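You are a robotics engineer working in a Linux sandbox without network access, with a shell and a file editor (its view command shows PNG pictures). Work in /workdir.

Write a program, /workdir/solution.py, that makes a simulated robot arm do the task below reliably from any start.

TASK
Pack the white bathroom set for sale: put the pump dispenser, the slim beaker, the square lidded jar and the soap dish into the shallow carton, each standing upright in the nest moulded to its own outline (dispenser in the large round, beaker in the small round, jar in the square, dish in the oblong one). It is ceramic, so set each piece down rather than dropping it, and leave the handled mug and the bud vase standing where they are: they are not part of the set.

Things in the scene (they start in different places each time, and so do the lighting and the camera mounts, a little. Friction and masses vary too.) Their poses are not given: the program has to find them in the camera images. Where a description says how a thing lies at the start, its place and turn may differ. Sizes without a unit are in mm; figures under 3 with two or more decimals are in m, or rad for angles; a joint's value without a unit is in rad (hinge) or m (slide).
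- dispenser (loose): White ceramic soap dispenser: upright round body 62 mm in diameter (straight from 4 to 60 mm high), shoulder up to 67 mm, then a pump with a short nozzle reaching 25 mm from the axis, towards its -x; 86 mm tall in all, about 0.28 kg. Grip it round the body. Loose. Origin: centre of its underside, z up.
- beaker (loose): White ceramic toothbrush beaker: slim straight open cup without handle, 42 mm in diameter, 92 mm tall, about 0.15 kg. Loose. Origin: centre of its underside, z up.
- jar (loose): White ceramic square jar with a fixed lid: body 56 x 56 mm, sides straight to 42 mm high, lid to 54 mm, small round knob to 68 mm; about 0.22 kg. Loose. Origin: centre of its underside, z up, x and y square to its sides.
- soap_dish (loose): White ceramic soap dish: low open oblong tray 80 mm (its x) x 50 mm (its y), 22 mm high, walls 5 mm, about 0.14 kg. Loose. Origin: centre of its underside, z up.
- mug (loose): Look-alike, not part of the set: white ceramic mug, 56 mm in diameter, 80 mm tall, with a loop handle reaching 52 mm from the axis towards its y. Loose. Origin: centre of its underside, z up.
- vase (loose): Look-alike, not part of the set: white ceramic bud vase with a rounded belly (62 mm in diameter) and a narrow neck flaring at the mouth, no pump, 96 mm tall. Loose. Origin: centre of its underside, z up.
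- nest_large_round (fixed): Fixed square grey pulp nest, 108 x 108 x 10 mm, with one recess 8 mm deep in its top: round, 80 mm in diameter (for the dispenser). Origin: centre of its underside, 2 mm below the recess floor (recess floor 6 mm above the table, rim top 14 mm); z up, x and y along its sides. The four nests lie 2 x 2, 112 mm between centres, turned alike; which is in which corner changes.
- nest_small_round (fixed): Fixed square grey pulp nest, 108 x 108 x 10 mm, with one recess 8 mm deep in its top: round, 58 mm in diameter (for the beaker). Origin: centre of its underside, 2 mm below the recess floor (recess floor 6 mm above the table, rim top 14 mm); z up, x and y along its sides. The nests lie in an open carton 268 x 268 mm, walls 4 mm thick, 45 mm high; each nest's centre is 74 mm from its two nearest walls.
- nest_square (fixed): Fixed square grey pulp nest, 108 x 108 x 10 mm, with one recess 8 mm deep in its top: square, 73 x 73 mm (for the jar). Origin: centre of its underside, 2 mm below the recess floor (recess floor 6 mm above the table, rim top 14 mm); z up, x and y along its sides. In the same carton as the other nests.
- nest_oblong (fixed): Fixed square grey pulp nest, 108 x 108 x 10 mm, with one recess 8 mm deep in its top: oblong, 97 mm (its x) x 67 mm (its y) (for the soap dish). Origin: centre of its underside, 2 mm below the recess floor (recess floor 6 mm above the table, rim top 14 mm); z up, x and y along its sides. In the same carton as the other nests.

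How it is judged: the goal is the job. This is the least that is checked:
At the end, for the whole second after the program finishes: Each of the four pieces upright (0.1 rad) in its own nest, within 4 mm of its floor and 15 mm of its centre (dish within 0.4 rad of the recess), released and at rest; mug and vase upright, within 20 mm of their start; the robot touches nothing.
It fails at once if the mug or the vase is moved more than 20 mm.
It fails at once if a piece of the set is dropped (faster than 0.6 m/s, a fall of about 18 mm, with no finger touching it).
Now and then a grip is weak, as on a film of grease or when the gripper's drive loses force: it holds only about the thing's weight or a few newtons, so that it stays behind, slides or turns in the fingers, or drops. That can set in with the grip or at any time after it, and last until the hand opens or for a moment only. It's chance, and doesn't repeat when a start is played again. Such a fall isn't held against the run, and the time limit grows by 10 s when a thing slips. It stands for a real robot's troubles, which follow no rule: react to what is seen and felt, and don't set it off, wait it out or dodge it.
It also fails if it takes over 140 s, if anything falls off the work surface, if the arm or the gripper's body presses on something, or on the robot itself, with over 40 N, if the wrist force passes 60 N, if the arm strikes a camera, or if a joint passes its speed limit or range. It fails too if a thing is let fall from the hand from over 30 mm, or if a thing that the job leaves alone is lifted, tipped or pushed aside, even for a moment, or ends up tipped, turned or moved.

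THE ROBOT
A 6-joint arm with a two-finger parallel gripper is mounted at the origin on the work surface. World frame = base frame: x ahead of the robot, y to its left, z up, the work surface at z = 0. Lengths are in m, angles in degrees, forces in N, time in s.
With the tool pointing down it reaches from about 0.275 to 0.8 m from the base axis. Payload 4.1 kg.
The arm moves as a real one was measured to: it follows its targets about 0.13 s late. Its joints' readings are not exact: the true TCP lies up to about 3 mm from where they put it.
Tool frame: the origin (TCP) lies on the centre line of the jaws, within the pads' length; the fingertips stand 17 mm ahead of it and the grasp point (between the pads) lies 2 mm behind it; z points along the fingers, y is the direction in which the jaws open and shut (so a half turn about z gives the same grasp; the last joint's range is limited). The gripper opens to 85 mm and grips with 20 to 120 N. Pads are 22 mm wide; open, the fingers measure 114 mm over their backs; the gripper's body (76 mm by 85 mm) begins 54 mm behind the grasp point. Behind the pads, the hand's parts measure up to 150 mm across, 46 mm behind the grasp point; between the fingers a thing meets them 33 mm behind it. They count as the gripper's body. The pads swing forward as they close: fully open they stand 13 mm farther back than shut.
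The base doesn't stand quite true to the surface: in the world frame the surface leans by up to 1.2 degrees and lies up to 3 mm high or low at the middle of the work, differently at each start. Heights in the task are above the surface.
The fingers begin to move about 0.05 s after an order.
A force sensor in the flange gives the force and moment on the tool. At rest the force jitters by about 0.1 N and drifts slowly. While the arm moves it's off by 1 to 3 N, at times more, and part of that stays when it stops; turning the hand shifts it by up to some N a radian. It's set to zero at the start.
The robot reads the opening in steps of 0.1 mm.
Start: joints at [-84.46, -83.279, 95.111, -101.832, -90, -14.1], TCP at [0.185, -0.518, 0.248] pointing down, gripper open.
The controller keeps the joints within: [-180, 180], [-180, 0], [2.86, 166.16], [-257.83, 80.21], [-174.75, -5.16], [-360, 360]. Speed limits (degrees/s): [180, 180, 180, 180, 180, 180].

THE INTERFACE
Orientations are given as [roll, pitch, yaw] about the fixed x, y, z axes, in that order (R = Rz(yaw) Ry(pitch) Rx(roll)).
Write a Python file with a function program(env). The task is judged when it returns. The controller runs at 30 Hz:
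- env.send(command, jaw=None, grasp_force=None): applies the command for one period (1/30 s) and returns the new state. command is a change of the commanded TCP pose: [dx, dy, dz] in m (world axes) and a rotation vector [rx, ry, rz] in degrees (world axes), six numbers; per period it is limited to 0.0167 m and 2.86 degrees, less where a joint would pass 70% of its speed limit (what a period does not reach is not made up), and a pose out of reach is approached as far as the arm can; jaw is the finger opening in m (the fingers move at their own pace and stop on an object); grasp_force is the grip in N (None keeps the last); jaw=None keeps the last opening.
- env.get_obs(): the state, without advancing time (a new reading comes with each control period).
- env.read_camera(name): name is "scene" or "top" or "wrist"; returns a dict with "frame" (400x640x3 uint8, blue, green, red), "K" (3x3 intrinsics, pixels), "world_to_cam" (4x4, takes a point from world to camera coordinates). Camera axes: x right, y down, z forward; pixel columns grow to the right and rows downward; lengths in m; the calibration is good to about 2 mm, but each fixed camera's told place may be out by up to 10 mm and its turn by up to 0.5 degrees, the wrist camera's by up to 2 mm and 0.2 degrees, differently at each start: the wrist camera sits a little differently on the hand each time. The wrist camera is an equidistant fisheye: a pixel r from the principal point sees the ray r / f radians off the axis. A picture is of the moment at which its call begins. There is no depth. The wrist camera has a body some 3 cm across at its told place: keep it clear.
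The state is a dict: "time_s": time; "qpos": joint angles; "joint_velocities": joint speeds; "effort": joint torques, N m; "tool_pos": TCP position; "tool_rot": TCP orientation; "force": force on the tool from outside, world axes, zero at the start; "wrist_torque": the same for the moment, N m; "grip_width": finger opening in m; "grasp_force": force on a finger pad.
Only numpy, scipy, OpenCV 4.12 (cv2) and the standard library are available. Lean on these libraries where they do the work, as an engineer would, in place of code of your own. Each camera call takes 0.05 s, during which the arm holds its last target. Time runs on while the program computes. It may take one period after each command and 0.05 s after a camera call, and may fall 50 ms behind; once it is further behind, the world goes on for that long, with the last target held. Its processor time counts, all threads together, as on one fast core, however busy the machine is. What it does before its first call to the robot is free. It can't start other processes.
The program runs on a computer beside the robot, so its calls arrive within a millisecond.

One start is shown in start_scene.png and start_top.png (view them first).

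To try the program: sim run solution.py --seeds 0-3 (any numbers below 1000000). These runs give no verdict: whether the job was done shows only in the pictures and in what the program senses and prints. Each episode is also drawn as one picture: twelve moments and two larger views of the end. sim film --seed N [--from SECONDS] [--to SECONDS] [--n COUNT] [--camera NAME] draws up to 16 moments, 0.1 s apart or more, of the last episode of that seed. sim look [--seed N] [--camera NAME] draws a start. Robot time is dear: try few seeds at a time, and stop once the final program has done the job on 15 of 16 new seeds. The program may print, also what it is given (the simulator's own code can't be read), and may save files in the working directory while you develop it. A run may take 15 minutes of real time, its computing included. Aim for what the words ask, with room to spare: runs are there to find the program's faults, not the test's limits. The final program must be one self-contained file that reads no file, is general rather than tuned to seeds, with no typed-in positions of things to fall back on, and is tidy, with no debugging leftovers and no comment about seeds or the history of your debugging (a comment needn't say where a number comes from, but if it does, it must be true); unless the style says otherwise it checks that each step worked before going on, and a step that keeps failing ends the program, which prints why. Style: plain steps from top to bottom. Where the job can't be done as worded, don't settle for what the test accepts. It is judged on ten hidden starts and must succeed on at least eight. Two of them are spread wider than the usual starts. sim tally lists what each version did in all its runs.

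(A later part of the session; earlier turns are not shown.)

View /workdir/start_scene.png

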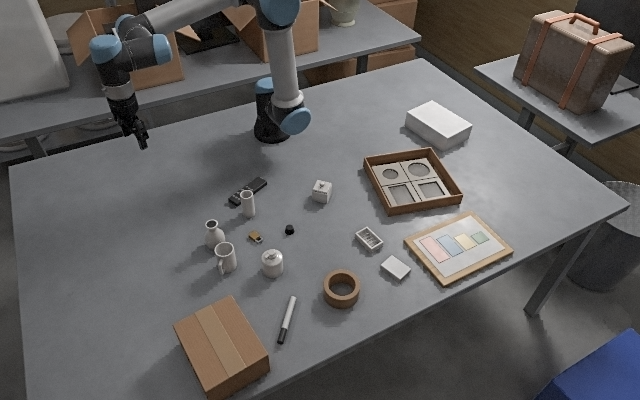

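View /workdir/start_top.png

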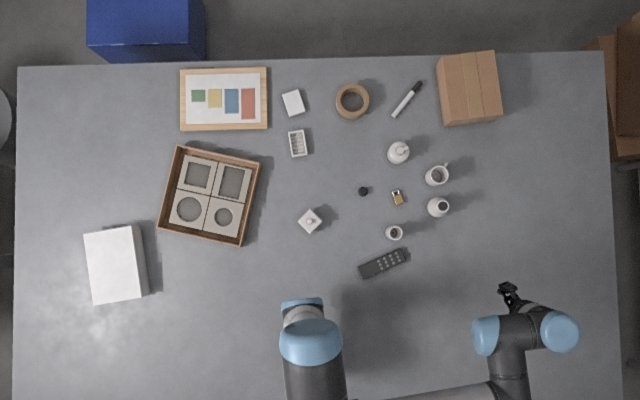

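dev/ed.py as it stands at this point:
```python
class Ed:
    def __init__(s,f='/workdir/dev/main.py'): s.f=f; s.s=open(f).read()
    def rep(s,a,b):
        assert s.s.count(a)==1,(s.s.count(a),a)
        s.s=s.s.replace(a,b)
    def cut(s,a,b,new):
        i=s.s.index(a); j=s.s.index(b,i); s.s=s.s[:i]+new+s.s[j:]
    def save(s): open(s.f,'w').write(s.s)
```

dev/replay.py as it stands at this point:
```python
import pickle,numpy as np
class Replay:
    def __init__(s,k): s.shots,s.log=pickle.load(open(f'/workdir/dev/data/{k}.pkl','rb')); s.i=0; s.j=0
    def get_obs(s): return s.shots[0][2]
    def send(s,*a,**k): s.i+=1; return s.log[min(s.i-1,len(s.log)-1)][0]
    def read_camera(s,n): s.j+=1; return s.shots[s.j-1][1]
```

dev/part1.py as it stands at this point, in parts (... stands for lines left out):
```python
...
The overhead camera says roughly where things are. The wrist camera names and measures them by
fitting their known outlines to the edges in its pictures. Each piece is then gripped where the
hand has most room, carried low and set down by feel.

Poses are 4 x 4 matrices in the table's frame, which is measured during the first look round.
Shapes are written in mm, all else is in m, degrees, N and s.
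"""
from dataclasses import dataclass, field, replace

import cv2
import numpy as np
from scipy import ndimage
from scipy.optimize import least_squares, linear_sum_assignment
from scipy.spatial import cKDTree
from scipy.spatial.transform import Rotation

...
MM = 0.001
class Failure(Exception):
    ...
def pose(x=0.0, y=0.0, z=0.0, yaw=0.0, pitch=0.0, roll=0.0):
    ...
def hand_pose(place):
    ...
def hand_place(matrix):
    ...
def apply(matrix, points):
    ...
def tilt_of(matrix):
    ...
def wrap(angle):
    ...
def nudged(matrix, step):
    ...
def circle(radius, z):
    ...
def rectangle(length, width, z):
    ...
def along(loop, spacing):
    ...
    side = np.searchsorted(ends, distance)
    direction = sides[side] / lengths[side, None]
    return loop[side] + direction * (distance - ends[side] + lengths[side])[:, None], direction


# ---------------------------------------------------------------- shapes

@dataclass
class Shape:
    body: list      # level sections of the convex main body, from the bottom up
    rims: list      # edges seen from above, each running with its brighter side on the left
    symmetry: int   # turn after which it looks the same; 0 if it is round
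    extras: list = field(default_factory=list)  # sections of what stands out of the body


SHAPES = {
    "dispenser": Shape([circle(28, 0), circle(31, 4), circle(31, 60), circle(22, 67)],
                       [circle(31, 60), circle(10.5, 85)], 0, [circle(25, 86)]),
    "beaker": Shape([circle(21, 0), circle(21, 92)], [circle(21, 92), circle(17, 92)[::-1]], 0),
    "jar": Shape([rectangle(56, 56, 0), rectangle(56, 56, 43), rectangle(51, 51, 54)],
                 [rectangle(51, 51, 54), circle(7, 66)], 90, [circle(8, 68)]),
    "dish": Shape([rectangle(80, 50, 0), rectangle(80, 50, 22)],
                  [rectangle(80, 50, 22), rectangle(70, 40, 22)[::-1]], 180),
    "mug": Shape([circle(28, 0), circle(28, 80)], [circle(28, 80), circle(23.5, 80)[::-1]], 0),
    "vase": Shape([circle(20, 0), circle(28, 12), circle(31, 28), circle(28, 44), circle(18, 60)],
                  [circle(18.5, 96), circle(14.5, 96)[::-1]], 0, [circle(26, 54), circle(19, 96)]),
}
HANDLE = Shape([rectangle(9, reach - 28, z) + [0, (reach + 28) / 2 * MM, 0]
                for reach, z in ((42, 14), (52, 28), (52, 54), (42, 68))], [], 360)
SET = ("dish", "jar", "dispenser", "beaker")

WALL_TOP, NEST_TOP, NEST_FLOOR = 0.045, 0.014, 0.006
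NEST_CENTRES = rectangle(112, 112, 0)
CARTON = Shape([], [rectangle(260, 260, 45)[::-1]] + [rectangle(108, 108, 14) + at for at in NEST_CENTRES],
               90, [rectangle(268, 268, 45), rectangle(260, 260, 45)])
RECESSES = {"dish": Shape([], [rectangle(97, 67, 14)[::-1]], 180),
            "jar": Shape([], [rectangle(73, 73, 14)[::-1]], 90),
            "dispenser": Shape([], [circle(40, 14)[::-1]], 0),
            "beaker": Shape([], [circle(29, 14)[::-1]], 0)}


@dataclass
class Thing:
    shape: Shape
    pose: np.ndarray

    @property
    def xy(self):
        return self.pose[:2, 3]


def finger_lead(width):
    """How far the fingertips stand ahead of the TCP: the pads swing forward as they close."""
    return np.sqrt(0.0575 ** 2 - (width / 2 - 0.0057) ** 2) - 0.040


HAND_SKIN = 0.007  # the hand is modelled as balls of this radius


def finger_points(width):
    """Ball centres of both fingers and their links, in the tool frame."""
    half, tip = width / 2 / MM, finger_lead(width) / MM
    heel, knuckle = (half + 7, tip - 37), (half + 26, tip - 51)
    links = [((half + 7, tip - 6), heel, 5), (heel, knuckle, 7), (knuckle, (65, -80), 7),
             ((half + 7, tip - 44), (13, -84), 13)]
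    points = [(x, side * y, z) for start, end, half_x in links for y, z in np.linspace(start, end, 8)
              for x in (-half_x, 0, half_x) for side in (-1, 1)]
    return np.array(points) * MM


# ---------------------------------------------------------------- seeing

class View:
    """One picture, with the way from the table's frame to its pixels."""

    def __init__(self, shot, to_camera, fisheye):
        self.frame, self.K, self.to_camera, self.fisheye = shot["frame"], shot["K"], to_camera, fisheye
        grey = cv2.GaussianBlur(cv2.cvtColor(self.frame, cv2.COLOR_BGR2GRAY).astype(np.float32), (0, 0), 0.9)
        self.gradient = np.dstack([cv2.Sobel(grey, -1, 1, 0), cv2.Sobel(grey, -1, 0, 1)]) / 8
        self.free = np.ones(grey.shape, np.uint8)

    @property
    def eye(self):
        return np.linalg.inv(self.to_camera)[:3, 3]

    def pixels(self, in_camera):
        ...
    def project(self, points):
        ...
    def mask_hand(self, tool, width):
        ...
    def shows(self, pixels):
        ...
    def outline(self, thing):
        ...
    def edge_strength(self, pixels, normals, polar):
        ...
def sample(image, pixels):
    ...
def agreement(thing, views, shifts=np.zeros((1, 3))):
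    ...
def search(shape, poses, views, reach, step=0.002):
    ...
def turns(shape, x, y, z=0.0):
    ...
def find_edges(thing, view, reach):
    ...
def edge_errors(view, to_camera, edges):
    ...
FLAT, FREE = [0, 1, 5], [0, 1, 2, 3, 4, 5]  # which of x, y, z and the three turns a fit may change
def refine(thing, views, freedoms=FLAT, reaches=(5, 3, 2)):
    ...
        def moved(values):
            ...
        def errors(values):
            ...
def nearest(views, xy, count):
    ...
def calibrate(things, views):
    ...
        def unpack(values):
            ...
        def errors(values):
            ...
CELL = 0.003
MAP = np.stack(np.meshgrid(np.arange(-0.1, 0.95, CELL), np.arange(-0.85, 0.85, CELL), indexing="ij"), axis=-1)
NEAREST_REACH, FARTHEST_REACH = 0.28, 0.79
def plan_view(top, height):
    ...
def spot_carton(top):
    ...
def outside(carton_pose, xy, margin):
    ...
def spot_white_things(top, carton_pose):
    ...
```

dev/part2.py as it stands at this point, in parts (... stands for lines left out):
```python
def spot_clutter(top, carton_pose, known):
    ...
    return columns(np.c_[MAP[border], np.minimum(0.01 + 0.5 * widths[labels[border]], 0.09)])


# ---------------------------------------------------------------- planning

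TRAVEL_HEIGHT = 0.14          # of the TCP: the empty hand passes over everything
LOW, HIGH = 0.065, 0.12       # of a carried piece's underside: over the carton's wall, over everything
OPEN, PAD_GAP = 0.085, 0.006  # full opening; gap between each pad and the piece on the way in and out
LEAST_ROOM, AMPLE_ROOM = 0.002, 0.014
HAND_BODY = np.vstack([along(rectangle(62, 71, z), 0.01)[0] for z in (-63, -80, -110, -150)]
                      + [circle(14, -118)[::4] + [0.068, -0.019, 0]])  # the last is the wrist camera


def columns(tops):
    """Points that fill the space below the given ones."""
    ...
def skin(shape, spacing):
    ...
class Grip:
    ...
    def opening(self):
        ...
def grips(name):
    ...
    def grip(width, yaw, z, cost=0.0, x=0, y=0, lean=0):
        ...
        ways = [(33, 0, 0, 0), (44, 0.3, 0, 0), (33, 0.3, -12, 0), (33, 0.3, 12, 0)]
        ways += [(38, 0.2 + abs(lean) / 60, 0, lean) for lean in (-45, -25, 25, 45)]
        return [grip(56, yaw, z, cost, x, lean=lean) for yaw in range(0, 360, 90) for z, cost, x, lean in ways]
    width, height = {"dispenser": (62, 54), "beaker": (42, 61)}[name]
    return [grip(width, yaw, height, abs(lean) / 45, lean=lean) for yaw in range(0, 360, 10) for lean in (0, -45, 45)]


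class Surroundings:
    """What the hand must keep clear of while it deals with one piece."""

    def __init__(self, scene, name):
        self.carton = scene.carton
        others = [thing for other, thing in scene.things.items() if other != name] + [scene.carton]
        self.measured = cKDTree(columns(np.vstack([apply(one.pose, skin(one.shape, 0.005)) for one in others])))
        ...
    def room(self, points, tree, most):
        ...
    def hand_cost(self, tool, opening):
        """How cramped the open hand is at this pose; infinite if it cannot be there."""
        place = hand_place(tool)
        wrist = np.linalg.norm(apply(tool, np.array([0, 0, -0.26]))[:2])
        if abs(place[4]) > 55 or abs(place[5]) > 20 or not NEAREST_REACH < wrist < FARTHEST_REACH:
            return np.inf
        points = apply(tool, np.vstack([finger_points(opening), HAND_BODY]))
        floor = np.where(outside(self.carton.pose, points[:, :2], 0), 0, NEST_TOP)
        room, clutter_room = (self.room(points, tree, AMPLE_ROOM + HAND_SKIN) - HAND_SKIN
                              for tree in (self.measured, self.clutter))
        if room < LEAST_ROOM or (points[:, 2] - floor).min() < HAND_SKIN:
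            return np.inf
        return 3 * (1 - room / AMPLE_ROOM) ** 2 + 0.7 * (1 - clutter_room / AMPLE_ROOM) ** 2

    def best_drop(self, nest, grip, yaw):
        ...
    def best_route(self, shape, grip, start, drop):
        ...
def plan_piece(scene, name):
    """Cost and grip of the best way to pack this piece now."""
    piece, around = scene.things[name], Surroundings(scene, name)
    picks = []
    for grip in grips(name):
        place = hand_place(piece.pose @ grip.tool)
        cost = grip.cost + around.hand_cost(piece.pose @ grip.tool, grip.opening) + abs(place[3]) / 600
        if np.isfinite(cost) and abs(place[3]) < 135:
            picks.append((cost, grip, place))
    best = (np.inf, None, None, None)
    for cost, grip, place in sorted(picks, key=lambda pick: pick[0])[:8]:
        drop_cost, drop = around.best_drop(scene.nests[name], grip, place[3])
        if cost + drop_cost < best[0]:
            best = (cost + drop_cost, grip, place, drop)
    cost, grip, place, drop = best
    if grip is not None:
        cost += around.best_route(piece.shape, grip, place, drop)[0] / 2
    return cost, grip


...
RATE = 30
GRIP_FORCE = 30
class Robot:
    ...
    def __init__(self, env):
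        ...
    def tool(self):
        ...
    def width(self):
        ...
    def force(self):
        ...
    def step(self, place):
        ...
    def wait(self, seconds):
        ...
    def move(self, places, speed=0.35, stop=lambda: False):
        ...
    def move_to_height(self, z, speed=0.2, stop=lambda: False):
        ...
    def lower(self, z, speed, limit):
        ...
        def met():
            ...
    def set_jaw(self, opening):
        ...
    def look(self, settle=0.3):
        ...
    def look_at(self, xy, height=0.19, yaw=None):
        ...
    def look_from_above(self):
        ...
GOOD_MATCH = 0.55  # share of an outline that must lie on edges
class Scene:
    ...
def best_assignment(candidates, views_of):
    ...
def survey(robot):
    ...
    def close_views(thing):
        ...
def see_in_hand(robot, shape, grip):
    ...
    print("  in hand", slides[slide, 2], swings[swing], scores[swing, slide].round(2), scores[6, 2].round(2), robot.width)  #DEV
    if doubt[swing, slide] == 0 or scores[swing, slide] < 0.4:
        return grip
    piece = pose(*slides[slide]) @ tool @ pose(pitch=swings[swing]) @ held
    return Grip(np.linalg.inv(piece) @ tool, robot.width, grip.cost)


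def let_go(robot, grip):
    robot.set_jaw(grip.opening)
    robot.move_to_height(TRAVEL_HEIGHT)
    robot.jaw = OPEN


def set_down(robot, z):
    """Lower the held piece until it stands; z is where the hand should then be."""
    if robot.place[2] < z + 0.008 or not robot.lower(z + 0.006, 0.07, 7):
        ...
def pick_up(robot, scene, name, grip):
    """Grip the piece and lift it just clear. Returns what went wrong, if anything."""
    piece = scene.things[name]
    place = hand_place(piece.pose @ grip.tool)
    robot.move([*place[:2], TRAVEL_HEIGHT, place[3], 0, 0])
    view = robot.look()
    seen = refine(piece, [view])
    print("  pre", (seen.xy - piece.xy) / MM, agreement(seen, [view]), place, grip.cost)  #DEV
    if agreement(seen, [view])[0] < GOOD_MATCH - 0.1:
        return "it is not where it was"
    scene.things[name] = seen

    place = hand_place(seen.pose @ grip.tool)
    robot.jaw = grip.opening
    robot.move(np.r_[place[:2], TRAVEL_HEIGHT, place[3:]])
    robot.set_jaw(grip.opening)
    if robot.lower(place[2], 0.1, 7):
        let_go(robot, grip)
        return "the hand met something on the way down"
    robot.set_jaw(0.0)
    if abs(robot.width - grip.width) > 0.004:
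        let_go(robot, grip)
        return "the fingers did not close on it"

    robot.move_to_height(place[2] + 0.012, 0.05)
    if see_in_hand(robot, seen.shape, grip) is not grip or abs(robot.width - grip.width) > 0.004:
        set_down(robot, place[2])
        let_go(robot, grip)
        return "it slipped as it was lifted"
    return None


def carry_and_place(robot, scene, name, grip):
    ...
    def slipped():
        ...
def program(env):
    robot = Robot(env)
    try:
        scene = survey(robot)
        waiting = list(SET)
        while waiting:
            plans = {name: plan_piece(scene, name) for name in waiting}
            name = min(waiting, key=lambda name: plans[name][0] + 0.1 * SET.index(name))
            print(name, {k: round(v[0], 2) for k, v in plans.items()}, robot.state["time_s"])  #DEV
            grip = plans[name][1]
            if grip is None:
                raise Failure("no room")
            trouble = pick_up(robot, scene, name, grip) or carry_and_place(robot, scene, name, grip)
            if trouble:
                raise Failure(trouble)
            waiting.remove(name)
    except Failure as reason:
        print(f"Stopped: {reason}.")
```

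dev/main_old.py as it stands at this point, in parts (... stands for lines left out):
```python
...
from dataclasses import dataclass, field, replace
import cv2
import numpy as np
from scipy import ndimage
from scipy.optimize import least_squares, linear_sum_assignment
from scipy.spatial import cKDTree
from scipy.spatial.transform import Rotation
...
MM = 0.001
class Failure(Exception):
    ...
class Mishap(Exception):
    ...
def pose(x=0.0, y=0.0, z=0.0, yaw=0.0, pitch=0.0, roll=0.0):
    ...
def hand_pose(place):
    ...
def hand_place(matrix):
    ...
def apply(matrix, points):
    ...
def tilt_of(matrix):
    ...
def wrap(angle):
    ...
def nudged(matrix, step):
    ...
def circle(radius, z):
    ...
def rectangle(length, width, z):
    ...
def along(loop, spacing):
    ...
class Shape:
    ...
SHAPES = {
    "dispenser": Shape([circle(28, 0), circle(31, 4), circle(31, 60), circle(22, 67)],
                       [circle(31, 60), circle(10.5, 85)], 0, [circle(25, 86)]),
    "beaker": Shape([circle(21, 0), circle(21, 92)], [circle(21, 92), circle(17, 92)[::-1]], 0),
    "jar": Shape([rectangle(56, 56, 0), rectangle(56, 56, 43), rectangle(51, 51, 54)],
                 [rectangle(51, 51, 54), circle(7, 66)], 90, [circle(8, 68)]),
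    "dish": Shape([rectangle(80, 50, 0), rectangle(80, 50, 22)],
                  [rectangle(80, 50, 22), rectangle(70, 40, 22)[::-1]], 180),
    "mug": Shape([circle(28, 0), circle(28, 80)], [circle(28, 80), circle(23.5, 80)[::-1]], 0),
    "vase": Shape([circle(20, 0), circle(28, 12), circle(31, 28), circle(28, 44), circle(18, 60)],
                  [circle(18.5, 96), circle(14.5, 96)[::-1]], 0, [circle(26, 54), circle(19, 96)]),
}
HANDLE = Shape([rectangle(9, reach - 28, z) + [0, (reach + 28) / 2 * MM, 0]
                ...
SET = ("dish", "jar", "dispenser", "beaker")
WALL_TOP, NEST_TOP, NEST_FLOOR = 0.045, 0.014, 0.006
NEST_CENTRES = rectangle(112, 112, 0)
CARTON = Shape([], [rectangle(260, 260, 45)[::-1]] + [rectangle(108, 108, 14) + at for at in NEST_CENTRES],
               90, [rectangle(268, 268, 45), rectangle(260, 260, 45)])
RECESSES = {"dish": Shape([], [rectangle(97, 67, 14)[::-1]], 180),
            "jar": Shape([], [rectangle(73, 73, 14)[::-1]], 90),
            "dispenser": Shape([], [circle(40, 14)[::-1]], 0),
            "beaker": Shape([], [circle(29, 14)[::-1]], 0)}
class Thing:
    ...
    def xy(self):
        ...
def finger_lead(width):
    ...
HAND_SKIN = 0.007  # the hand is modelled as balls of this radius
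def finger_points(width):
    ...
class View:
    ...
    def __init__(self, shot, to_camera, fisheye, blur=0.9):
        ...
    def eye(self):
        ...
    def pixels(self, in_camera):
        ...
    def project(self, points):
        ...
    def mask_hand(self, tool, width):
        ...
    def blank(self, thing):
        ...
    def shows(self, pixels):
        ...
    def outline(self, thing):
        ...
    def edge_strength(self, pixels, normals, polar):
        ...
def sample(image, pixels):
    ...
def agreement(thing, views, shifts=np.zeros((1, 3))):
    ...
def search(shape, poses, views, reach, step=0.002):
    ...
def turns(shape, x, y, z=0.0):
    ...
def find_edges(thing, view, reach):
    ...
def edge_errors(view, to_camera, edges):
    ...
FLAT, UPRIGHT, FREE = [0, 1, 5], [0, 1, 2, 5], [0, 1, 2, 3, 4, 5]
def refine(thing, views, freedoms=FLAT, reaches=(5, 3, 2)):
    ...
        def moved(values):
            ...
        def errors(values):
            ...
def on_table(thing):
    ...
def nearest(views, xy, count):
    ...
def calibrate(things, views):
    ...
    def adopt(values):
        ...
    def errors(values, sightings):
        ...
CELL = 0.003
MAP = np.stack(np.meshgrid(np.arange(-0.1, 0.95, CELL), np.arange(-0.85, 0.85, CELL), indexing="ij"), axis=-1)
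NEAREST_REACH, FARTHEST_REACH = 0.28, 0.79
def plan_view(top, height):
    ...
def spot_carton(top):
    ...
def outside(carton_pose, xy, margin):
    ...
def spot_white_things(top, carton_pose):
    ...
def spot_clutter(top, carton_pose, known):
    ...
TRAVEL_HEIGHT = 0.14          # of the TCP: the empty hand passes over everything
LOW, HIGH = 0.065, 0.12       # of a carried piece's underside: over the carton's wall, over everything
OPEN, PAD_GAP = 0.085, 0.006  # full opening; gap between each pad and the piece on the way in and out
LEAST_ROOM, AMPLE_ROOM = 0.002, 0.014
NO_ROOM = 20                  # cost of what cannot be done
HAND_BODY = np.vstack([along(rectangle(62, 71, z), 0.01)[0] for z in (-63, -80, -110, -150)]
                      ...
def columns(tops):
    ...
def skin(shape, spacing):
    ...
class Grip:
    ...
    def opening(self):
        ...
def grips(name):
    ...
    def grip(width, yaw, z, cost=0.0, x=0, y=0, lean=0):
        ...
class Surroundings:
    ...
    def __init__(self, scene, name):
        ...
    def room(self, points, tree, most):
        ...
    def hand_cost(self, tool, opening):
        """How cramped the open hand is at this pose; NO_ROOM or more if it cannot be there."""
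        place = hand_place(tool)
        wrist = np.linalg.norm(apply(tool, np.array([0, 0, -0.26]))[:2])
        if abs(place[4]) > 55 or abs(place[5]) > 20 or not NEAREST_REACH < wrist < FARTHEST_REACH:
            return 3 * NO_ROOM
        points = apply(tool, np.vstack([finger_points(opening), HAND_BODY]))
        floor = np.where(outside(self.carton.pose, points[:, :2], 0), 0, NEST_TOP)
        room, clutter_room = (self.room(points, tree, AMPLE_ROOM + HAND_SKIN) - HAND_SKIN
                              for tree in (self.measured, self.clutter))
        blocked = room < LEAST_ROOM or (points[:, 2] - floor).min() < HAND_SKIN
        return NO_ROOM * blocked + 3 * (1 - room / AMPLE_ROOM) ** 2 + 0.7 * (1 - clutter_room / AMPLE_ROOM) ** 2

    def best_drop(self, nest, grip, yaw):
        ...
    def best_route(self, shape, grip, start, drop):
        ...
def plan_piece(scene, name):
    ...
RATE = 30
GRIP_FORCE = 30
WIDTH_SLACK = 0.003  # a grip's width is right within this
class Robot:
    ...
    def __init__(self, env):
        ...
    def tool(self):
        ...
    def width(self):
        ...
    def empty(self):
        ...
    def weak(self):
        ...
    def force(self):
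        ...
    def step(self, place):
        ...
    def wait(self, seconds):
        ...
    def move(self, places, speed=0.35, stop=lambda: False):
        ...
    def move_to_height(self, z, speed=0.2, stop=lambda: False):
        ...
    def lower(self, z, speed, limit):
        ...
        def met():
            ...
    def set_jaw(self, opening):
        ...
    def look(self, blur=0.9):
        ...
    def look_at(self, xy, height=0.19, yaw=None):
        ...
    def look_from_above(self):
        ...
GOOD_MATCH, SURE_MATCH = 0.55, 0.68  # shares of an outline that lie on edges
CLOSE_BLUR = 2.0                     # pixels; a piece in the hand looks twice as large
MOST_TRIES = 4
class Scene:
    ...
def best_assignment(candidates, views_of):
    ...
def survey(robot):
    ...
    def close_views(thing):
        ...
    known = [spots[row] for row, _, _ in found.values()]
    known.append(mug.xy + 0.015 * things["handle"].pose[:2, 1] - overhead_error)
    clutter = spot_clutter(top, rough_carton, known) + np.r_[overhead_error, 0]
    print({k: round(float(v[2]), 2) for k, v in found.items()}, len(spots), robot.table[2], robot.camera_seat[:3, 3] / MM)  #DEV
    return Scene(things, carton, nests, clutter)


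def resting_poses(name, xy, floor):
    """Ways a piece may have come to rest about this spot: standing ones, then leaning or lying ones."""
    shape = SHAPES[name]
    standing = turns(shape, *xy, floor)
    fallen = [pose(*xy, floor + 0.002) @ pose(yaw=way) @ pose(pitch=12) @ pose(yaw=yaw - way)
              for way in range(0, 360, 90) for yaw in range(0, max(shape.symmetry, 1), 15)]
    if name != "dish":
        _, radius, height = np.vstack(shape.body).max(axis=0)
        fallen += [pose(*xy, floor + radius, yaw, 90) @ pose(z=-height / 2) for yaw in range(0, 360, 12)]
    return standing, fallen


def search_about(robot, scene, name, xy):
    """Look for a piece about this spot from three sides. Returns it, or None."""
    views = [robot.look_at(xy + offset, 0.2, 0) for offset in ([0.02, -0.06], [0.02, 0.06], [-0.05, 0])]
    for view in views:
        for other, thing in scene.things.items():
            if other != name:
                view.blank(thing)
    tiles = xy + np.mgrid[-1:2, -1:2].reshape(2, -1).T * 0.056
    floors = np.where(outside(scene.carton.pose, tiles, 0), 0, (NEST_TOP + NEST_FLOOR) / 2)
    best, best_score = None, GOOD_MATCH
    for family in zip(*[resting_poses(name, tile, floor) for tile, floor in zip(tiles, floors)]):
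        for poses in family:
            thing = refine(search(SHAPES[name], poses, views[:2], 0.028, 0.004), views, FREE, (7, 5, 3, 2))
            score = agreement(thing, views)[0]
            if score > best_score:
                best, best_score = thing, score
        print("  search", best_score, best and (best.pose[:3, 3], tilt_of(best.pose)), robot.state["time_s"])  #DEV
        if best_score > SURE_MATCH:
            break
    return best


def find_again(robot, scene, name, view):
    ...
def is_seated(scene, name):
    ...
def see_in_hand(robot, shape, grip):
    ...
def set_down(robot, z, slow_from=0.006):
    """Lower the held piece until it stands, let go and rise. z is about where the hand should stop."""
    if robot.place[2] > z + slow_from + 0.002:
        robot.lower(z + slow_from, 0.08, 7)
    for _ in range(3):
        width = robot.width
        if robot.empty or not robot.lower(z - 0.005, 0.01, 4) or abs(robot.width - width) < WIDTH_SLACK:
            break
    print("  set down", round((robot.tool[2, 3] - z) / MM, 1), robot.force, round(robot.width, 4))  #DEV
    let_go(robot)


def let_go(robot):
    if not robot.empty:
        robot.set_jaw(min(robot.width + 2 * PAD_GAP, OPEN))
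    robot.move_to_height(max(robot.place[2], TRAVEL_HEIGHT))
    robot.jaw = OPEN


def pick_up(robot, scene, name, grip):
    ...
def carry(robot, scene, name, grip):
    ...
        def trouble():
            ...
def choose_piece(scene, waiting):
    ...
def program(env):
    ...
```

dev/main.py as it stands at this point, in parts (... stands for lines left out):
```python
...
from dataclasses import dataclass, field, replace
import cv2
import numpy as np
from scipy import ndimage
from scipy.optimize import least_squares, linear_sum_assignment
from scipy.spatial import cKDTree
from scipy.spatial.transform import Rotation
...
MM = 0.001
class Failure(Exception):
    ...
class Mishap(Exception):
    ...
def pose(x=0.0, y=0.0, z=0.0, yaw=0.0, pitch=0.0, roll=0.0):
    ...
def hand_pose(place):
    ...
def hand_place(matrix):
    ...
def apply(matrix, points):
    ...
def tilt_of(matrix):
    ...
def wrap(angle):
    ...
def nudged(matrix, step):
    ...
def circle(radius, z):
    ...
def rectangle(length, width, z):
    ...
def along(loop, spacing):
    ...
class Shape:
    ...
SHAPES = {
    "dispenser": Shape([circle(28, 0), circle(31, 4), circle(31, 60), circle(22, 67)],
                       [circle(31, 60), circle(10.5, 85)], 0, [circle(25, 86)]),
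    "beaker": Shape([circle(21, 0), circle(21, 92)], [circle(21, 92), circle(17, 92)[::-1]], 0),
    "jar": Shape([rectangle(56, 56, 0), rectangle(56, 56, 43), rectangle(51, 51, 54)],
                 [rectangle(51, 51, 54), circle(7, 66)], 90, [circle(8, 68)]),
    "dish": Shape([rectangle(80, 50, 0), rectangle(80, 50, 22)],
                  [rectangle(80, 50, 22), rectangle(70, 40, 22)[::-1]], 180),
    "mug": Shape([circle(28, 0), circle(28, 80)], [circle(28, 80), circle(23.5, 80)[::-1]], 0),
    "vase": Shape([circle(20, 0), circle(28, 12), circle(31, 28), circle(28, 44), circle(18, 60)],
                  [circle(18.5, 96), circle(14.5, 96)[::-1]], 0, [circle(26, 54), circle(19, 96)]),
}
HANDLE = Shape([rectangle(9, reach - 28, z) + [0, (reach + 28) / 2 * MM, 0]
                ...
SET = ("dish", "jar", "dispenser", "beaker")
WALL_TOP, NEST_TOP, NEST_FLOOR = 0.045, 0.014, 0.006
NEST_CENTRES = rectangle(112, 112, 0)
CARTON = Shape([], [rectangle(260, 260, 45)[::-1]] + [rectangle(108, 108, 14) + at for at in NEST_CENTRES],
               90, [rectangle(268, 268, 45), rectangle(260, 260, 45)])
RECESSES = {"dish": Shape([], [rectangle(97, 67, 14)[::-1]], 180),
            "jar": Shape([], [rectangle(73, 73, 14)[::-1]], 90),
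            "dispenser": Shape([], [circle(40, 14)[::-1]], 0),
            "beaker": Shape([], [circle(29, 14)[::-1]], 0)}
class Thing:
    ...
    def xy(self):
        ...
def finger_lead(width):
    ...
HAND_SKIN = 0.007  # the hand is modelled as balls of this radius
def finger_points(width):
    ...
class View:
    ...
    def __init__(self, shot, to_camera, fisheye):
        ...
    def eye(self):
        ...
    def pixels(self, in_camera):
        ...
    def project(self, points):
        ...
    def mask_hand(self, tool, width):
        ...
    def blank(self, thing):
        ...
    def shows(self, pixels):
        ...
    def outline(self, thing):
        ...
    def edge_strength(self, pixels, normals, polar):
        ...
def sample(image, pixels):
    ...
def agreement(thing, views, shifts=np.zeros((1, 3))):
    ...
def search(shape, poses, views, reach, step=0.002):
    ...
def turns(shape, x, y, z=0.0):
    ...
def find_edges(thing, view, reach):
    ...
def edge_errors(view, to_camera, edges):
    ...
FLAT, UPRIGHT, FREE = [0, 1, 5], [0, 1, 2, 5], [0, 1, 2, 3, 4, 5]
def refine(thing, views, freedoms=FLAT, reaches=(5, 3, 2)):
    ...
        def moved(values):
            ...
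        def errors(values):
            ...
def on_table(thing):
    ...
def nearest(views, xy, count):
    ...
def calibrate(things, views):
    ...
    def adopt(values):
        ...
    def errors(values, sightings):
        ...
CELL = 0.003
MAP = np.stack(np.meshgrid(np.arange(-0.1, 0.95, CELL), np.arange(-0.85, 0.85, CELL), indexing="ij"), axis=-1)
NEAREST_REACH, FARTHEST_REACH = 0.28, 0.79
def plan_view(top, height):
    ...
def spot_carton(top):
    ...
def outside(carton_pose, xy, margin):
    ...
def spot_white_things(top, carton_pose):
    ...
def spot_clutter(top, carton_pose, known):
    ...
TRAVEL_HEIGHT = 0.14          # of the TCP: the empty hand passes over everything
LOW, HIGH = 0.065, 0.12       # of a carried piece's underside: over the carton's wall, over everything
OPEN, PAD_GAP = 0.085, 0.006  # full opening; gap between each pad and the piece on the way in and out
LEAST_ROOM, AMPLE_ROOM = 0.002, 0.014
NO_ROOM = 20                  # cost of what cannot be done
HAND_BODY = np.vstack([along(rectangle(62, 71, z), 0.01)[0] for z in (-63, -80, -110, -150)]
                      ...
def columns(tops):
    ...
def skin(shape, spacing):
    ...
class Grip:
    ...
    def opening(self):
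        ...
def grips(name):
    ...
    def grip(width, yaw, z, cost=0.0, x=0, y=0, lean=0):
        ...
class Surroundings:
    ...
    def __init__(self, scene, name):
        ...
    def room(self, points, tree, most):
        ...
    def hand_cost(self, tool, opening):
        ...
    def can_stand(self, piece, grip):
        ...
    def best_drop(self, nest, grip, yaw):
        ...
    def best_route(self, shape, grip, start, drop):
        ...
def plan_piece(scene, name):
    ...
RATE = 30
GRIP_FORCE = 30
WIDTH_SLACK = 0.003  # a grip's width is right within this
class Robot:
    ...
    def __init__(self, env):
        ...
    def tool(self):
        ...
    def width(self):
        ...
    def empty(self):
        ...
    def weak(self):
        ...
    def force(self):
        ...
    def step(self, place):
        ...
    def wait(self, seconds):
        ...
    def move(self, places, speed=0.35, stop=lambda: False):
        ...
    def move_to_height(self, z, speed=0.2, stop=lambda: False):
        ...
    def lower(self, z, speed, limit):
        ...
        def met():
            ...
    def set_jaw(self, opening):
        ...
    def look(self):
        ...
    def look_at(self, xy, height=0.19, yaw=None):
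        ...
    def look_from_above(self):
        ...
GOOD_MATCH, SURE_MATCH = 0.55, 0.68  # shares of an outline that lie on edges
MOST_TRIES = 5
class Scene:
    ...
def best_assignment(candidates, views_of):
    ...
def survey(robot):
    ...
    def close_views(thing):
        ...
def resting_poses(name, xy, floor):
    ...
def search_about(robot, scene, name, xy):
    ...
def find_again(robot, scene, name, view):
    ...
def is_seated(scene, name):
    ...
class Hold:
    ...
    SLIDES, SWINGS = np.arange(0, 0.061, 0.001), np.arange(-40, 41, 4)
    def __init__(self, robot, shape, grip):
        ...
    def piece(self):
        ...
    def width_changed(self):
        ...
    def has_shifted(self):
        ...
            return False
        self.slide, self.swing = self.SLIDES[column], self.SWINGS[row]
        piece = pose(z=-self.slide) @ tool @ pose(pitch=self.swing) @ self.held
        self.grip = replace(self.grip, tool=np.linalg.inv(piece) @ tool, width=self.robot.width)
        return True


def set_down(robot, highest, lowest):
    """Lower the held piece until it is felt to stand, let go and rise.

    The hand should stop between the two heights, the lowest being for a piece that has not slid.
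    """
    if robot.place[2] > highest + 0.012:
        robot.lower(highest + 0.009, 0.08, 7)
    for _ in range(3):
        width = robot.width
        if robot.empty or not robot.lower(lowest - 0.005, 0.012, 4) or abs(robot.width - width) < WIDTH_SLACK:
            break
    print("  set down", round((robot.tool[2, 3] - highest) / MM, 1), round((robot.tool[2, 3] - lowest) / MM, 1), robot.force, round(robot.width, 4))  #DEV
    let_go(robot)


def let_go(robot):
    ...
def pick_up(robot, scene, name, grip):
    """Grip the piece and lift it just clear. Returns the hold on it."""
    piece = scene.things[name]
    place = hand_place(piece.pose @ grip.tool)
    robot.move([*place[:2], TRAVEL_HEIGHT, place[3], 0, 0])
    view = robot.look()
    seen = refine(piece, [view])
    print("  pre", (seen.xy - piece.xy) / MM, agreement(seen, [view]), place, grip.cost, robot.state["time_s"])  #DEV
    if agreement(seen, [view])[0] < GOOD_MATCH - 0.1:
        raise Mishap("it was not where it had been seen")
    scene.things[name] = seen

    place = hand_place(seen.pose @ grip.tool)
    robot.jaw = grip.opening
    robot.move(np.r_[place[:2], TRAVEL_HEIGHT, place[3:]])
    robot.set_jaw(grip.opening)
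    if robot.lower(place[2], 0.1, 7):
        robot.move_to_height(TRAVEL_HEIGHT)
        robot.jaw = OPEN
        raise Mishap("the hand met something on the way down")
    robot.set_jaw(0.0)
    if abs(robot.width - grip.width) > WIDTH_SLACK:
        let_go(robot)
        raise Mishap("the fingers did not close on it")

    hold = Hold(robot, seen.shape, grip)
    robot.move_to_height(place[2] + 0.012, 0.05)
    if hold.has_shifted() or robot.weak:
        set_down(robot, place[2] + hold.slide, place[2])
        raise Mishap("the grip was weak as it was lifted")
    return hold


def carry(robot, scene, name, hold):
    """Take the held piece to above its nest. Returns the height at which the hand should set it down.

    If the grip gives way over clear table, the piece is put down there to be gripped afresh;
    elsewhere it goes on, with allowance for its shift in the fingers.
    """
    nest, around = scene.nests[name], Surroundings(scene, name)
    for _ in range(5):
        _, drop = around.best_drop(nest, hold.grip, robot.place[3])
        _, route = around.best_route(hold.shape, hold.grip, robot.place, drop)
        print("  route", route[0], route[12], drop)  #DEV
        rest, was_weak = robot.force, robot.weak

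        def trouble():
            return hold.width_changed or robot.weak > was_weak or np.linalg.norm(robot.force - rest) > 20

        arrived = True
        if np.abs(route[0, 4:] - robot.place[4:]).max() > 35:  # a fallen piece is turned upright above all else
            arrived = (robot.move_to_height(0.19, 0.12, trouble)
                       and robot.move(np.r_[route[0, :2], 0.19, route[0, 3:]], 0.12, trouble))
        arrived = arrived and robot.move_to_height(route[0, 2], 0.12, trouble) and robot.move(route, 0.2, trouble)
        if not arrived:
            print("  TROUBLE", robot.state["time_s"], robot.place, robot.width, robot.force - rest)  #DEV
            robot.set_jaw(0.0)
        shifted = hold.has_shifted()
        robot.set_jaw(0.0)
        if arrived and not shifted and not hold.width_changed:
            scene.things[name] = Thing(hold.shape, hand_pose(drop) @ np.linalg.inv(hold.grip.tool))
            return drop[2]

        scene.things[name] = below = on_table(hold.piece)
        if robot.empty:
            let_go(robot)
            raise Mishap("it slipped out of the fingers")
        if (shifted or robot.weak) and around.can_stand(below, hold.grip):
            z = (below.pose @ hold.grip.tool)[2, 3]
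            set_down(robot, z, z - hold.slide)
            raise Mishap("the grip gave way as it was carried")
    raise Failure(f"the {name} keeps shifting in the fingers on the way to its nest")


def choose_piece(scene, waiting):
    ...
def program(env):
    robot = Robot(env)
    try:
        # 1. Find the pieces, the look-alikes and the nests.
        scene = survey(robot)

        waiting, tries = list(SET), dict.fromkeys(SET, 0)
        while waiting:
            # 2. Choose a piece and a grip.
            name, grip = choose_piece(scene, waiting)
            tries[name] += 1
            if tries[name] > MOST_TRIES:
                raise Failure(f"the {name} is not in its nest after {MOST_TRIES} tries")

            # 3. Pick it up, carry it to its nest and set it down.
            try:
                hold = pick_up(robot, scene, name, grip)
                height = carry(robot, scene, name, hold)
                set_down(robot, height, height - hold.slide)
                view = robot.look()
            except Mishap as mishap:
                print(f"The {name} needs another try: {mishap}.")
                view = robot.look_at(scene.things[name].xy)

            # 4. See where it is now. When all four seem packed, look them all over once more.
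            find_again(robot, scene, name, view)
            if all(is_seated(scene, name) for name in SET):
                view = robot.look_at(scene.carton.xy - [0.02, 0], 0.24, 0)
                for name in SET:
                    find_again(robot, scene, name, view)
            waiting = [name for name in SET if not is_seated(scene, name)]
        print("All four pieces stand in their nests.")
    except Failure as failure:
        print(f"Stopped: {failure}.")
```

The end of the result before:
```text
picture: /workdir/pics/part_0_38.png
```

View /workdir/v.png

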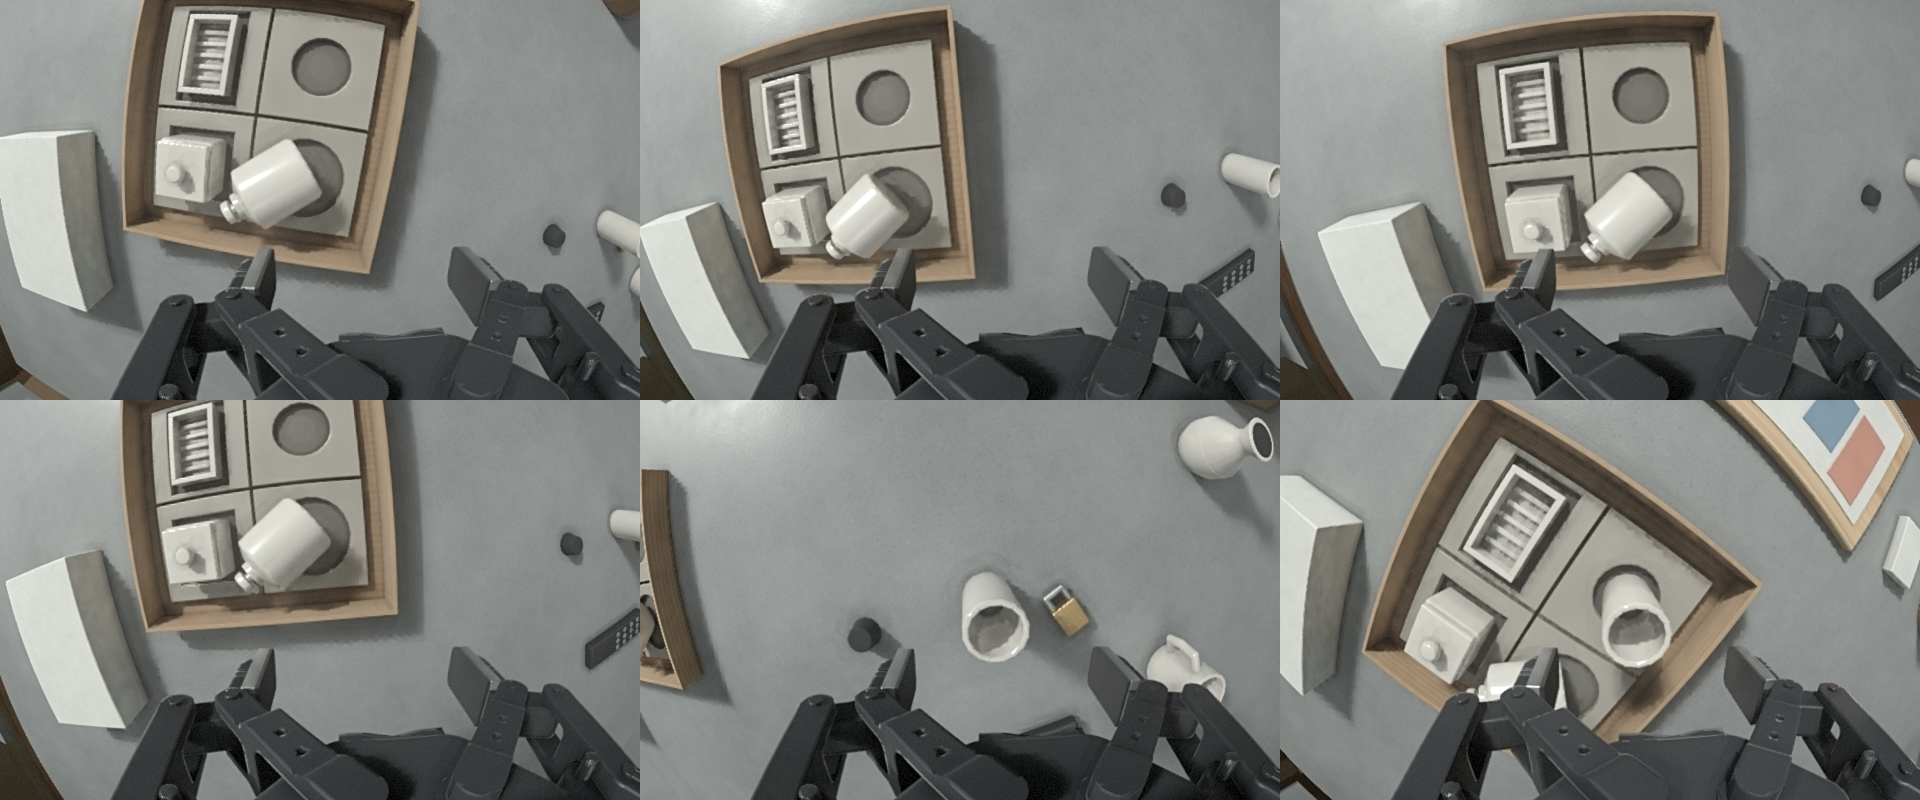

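```bash
cd /workdir; python3 - <<'E'
import sys; sys.path.insert(0,'/workdir/dev')
from ed import Ed
e=Ed()
e.cut('@dataclass\nclass Grip','class Surroundings','''@dataclass
class Grip:
    tool: np.ndarray  # the tool's pose in the piece's frame
    width: float
    gap: float        # between each pad and the piece, on the way in and out
    cost: float       # 0 for the best kind of grip

    @property
    def opening(self):
        return min(self.width + 2 * self.gap, OPEN)


@cache
def grips(name, fallen):
    """The ways to hold a piece. A fallen one is taken slantwise, so that the hand can stand it up."""
    # Each way: width, height of the TCP and its offsets along and across the pads (mm), turns, lean, cost.
    if name == "dish":
        ways = [(50, 26, x, 0, (0, 180), 0, abs(x) / 50) for x in (0, -12, 12)]
        ways += [(5, 29, 0, y, (0, 180), 0, 0.5) for y in (-22.5, 22.5)]   # by a side wall
        ways += [(5, 29, 0, y, (90, 270), 0, 0.7) for y in (-37.5, 37.5)]  # by an end wall
    else:
        width, heights, step = {"jar": (56, (33, 44), 90), "dispenser": (62, (54, 44, 35), 10),
                                "beaker": (42, (61, 50, 40), 10)}[name]
        yaws = range(0, 360, step)
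        if fallen:
            ways = [(width, z, 0, 0, yaws, lean, 0.3 * rank) for rank, z in enumerate(heights)
                    for lean in (-55, -45, -35, -20, 20, 35, 45, 55) if rank == 0 or abs(lean) > 30]
            ways += [(width, heights[0], 0, 0, yaws, 0, 0)]
        elif name == "jar":
            ways = [(width, z, x, 0, yaws, 0, 0.3 * rank + abs(x) / 40)
                    for rank, z in enumerate(heights) for x in (0, -12, 12)]
        else:
            ways = [(width, heights[0], 0, 0, yaws, 0, 0)]
    return [Grip(pose(yaw=yaw) @ hand_pose([x * MM, y * MM, z * MM, 0, lean, 0]), width * MM, gap, cost + tightness)
            for width, z, x, y, yaws, lean, cost in ways for yaw in yaws
            for gap, tightness in ((0.006, 0), (0.0035, 0.8))]


''')
e.rep('from dataclasses import dataclass, field, replace\n','from dataclasses import dataclass, field, replace\nfrom functools import cache\n')
e.rep('''OPEN, PAD_GAP = 0.085, 0.006  # full opening; gap between each pad and the piece on the way in and out
''','''OPEN = 0.085
''')
e.rep('''        return NO_ROOM * blocked + 3 * (1 - room / AMPLE_ROOM) ** 2 + 0.7 * (1 - clutter_room / AMPLE_ROOM) ** 2
''','''        cramped = 3 * (1 - room / AMPLE_ROOM) ** 2 + 0.7 * (1 - clutter_room / AMPLE_ROOM) ** 2
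        return NO_ROOM * blocked + cramped + (place[4] / 50) ** 2 + (place[5] / 10) ** 2
''')
e.rep('abs(place[4]) > 55','abs(place[4]) > 60')
e.cut('    picks = []\n','    cost, grip, place, drop = best','''    picks = []
    for grip in grips(name, fallen=tilt_of(piece.pose) > 20):
        place = hand_place(piece.pose @ grip.tool)
        if abs(place[3]) < 135:
            cost = grip.cost + around.hand_cost(piece.pose @ grip.tool, grip.opening) + abs(place[3]) / 600
            picks.append((cost, grip, place))
    best = (NO_ROOM, None, None, None)
    for rank, (cost, grip, place) in enumerate(sorted(picks, key=lambda pick: pick[0])):
        if cost >= best[0] or (rank >= 6 and best[1] is not None):
            break
        drop_cost, drop = around.best_drop(scene.nests[name], grip, place[3])
        if cost + drop_cost < best[0]:
            best = (cost + drop_cost, grip, place, drop)
''')
e.rep('def set_down(robot, highest, lowest):','def set_down(hold, highest):')
e.rep('''    The hand should stop between the two heights, the lowest being for a piece that has not slid.
    """
''','''    The hand should stop at the given height, or lower if the piece has slid less than it seems.
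    """
    robot, lowest = hold.robot, highest - hold.slide
''')
e.rep('''round(robot.width, 4))  #DEV
    let_go(robot)''','''round(robot.width, 4))  #DEV
    let_go(robot, hold.grip)''')
e.rep('''def let_go(robot):
    if not robot.empty:
        robot.set_jaw(min(robot.width + 2 * PAD_GAP, OPEN))''','''def let_go(robot, grip):
    """Open and rise. Fingers that have shut on nothing may be inside a piece, so they rise first."""
    if not robot.empty:
        robot.set_jaw(min(robot.width + 2 * grip.gap, OPEN))''')
e.rep('''        let_go(robot)
        raise Mishap("the fingers''','''        let_go(robot, grip)
        raise Mishap("the fingers''')
e.rep('''            let_go(robot)
            raise Mishap("it slipped out''','''            let_go(robot, hold.grip)
            raise Mishap("it slipped out''')
e.rep('set_down(robot, place[2] + hold.slide, place[2])','set_down(hold, place[2] + hold.slide)')
e.rep('''            z = (below.pose @ hold.grip.tool)[2, 3]
            set_down(robot, z, z - hold.slide)''','''            set_down(hold, (below.pose @ hold.grip.tool)[2, 3])''')
e.rep('set_down(robot, height, height - hold.slide)','set_down(hold, height)')
e.cut('def resting_poses','def search_about','''def resting_poses(shape, tilts, xy, floor):
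    """Poses in which a piece, tilted by each of these angles, rests on the floor about this spot."""
    corners, poses = np.vstack(shape.body), []
    for tilt in tilts:
        way_step, spin_step = {0: (360, 9), 12: (90, 15), 90: (12, 90)}.get(tilt, (30, 30))
        for way in range(0, 360, way_step):
            for spin in range(0, max(shape.symmetry, 1), spin_step):
                turned = pose(yaw=way, pitch=tilt) @ pose(yaw=spin)
                points = apply(turned, corners)
                poses.append(pose(*(xy - points[:, :2].mean(axis=0)), floor - points[:, 2].min()) @ turned)
    return poses


''')
e.cut('    for family in zip(','            score = agreement(thing, views)[0]\n            if score > best','''    for tilts in ([0], [12, 90], [33, 60]):
        for tile, floor in zip(tiles, floors):
            thing = search(shape, resting_poses(shape, tilts, tile, floor), views[:2], 0.028, 0.004)
            thing = refine(thing, views, FREE, (7, 5, 3, 2))
''')
e.rep('''    best, best_score = None, GOOD_MATCH
''','''    shape, best, best_score = SHAPES[name], None, GOOD_MATCH
''')
e.rep('''    name = min(waiting, key=lambda name: plans[name][0] + 0.1 * SET.index(name))
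''','''    name = min(waiting, key=lambda name: plans[name][0] + 0.1 * SET.index(name)
               - NO_ROOM * (plans[name][1] is not None and not outside(scene.carton.pose, scene.things[name].xy, 0)))
''')
e.save()
E
cat > dev/t_plan.py <<'E'
import sys; sys.path.insert(0,'/workdir/dev')
from main import *
import time,io,contextlib
np.set_printoptions(precision=3,suppress=True,linewidth=200)
# self clearance of links vs piece
for name in SET[1:]:
    sh=SHAPES[name]; secs=sh.body+({'dispenser':[circle(10.5,86)],'jar':[circle(8,68)]}.get(name,[]))
    P=np.vstack([along(s,0.002)[0] for s in secs]); tr=cKDTree(P); out={}
    for g in grips(name,True):
        pl=hand_place(g.tool)
        if abs(pl[3])<1 and pl[4]>=0 and g.gap>0.005:
            F=np.vstack([finger_points(g.width)[144:],HAND_BODY]); F=F[F[:,2]<-0.04]
            out[(round(pl[2]*1000),round(pl[4]))]=round(tr.query(apply(g.tool,F))[0].min()*1000-7)
    print(name,out)
rng=np.random.default_rng(int(sys.argv[1]))
def layout(gap):
    th={};pts=[]
    for n in SHAPES:
        while True:
            t=Thing(SHAPES[n],pose(rng.uniform(.4,.62),rng.uniform(-.35,-.08),0,rng.uniform(-180,180))); P=apply(t.pose,skin(t.shape,0.005))[:,:2]
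            if n=='mug': h=Thing(HANDLE,t.pose); P=np.vstack([P,apply(h.pose,skin(HANDLE,0.005))[:,:2]])
            if all(cKDTree(Q).query(P)[0].min()>gap and np.linalg.norm(Q.mean(0)-t.xy)>.06 for Q in pts): break
        th[n]=t;pts.append(P)
        if n=='mug': hh=h
    th['handle']=hh
    car=Thing(CARTON,pose(rng.uniform(.42,.58),rng.uniform(.15,.35),0,rng.uniform(-20,20)))
    nests={n:Thing(RECESSES[n],car.pose@pose(*NEST_CENTRES[i])) for n,i in zip(SET,rng.permutation(4))}
    return Scene(th,car,nests,np.array([[2.,2,0]]))
def room(sc,name,tool,op):
    a=Surroundings(sc,name); return a.room(apply(tool,np.vstack([finger_points(op),HAND_BODY])),a.measured,.04)-HAND_SKIN
R=[];fail=0;T=[];high=0
for i in range(40):
    sc=layout(0.016); w=list(SET)
    try:
        while w:
            t=time.time()
            with contextlib.redirect_stdout(io.StringIO()): n,g=choose_piece(sc,w)
            T.append(time.time()-t)
            a=Surroundings(sc,n); pl=hand_place(sc.things[n].pose@g.tool); c,d=a.best_drop(sc.nests[n],g,pl[3]); _,rt=a.best_route(SHAPES[n],g,pl,d); high+=rt[0,2]-d[2]>0.08
            R.append((room(sc,n,hand_pose(pl),g.opening),room(sc,n,hand_pose(d),g.opening),g.cost))
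            sc.things[n]=Thing(SHAPES[n],hand_pose(d)@np.linalg.inv(g.tool)); w.remove(n)
    except Failure as f: fail+=1; print(f)
R=np.array(R); print('fail',fail,'high',high,len(R),'room pct',np.percentile(R[:,:2],[0,2,10,50],axis=0).T*1000,'awkward',(R[:,2]>0).mean(),'time',np.mean(T),max(T))
for n in SET[1:]:
  for where in ('table','carton'):
    ok=0;T=[]
    for i in range(20):
        sc=layout(0.02)
        for o in SET:
            if o!=n and rng.random()<.5: sc.things[o]=Thing(SHAPES[o],sc.nests[o].pose@pose(z=NEST_FLOOR))
        a=Surroundings(sc,n)
        while True:
            xy=sc.carton.xy+(rng.uniform(-.1,.1,2) if where=='carton' else [rng.uniform(-.1,.1),rng.uniform(-.3,-.17)])
            ps=resting_poses(SHAPES[n],[90],xy,0.014*(where=='carton')); p=ps[rng.integers(len(ps))]
            if a.room(apply(p,skin(SHAPES[n],.005)),a.measured,.01)>.004: break
        sc.things[n]=Thing(SHAPES[n],p); t=time.time(); ok+=plan_piece(sc,n)[1] is not None; T.append(time.time()-t)
    print(n,where,ok,'/20',np.mean(T),max(T))
E
OMP_NUM_THREADS=1 python3 dev/t_plan.py 0
```

```text
jar {(33, 20): 11, (33, 35): 8, (33, 45): 7, (33, 55): 7, (44, 35): 17, (44, 45): 14, (44, 55): 14, (33, 0): 17}
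dispenser {(54, 20): 20, (54, 35): 21, (54, 45): 21, (54, 55): 20, (44, 35): 16, (44, 45): 16, (44, 55): 15, (35, 35): 10, (35, 45): 10, (35, 55): 11, (54, 0): 18}
beaker {(61, 20): 6, (61, 35): 8, (61, 45): 8, (61, 55): 10, (50, 35): 0, (50, 45): 5, (50, 55): 11, (40, 35): 1, (40, 45): 8, (40, 55): 9, (61, 0): 7}
fail 0 high 12 160 room pct [[ 8.834 13.203 14.919 27.376]
 [13.197 17.728 18.466 25.638]] awkward 0.06875 time 0.16668902039527894 0.45760202407836914
jar table 14 /20 0.04200589656829834 0.11390495300292969
jar carton 17 /20 0.039498436450958255 0.051358699798583984
dispenser table 18 /20 0.28457820415496826 0.36188197135925293
dispenser carton 18 /20 0.27814325094223025 0.33275699615478516
beaker table 13 /20 0.23839094638824462 0.3041393756866455
beaker carton 12 /20 0.23700591325759887 0.3103811740875244
/workdir/dev/t_plan.py:56: UserWarning: Gimbal lock detected. Setting third angle to zero since it is not possible to uniquely determine all angles.
  sc.things[n]=Thing(SHAPES[n],p); t=time.time(); ok+=plan_piece(sc,n)[1] is not None; T.append(time.time()-t)
/workdir/dev/main.py:544: UserWarning: Gimbal lock detected. Setting third angle to zero since it is not possible to uniquely determine all angles.
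  cost = grip.cost + around.hand_cost(piece.pose @ grip.tool, grip.opening) + abs(place[3]) / 600
```

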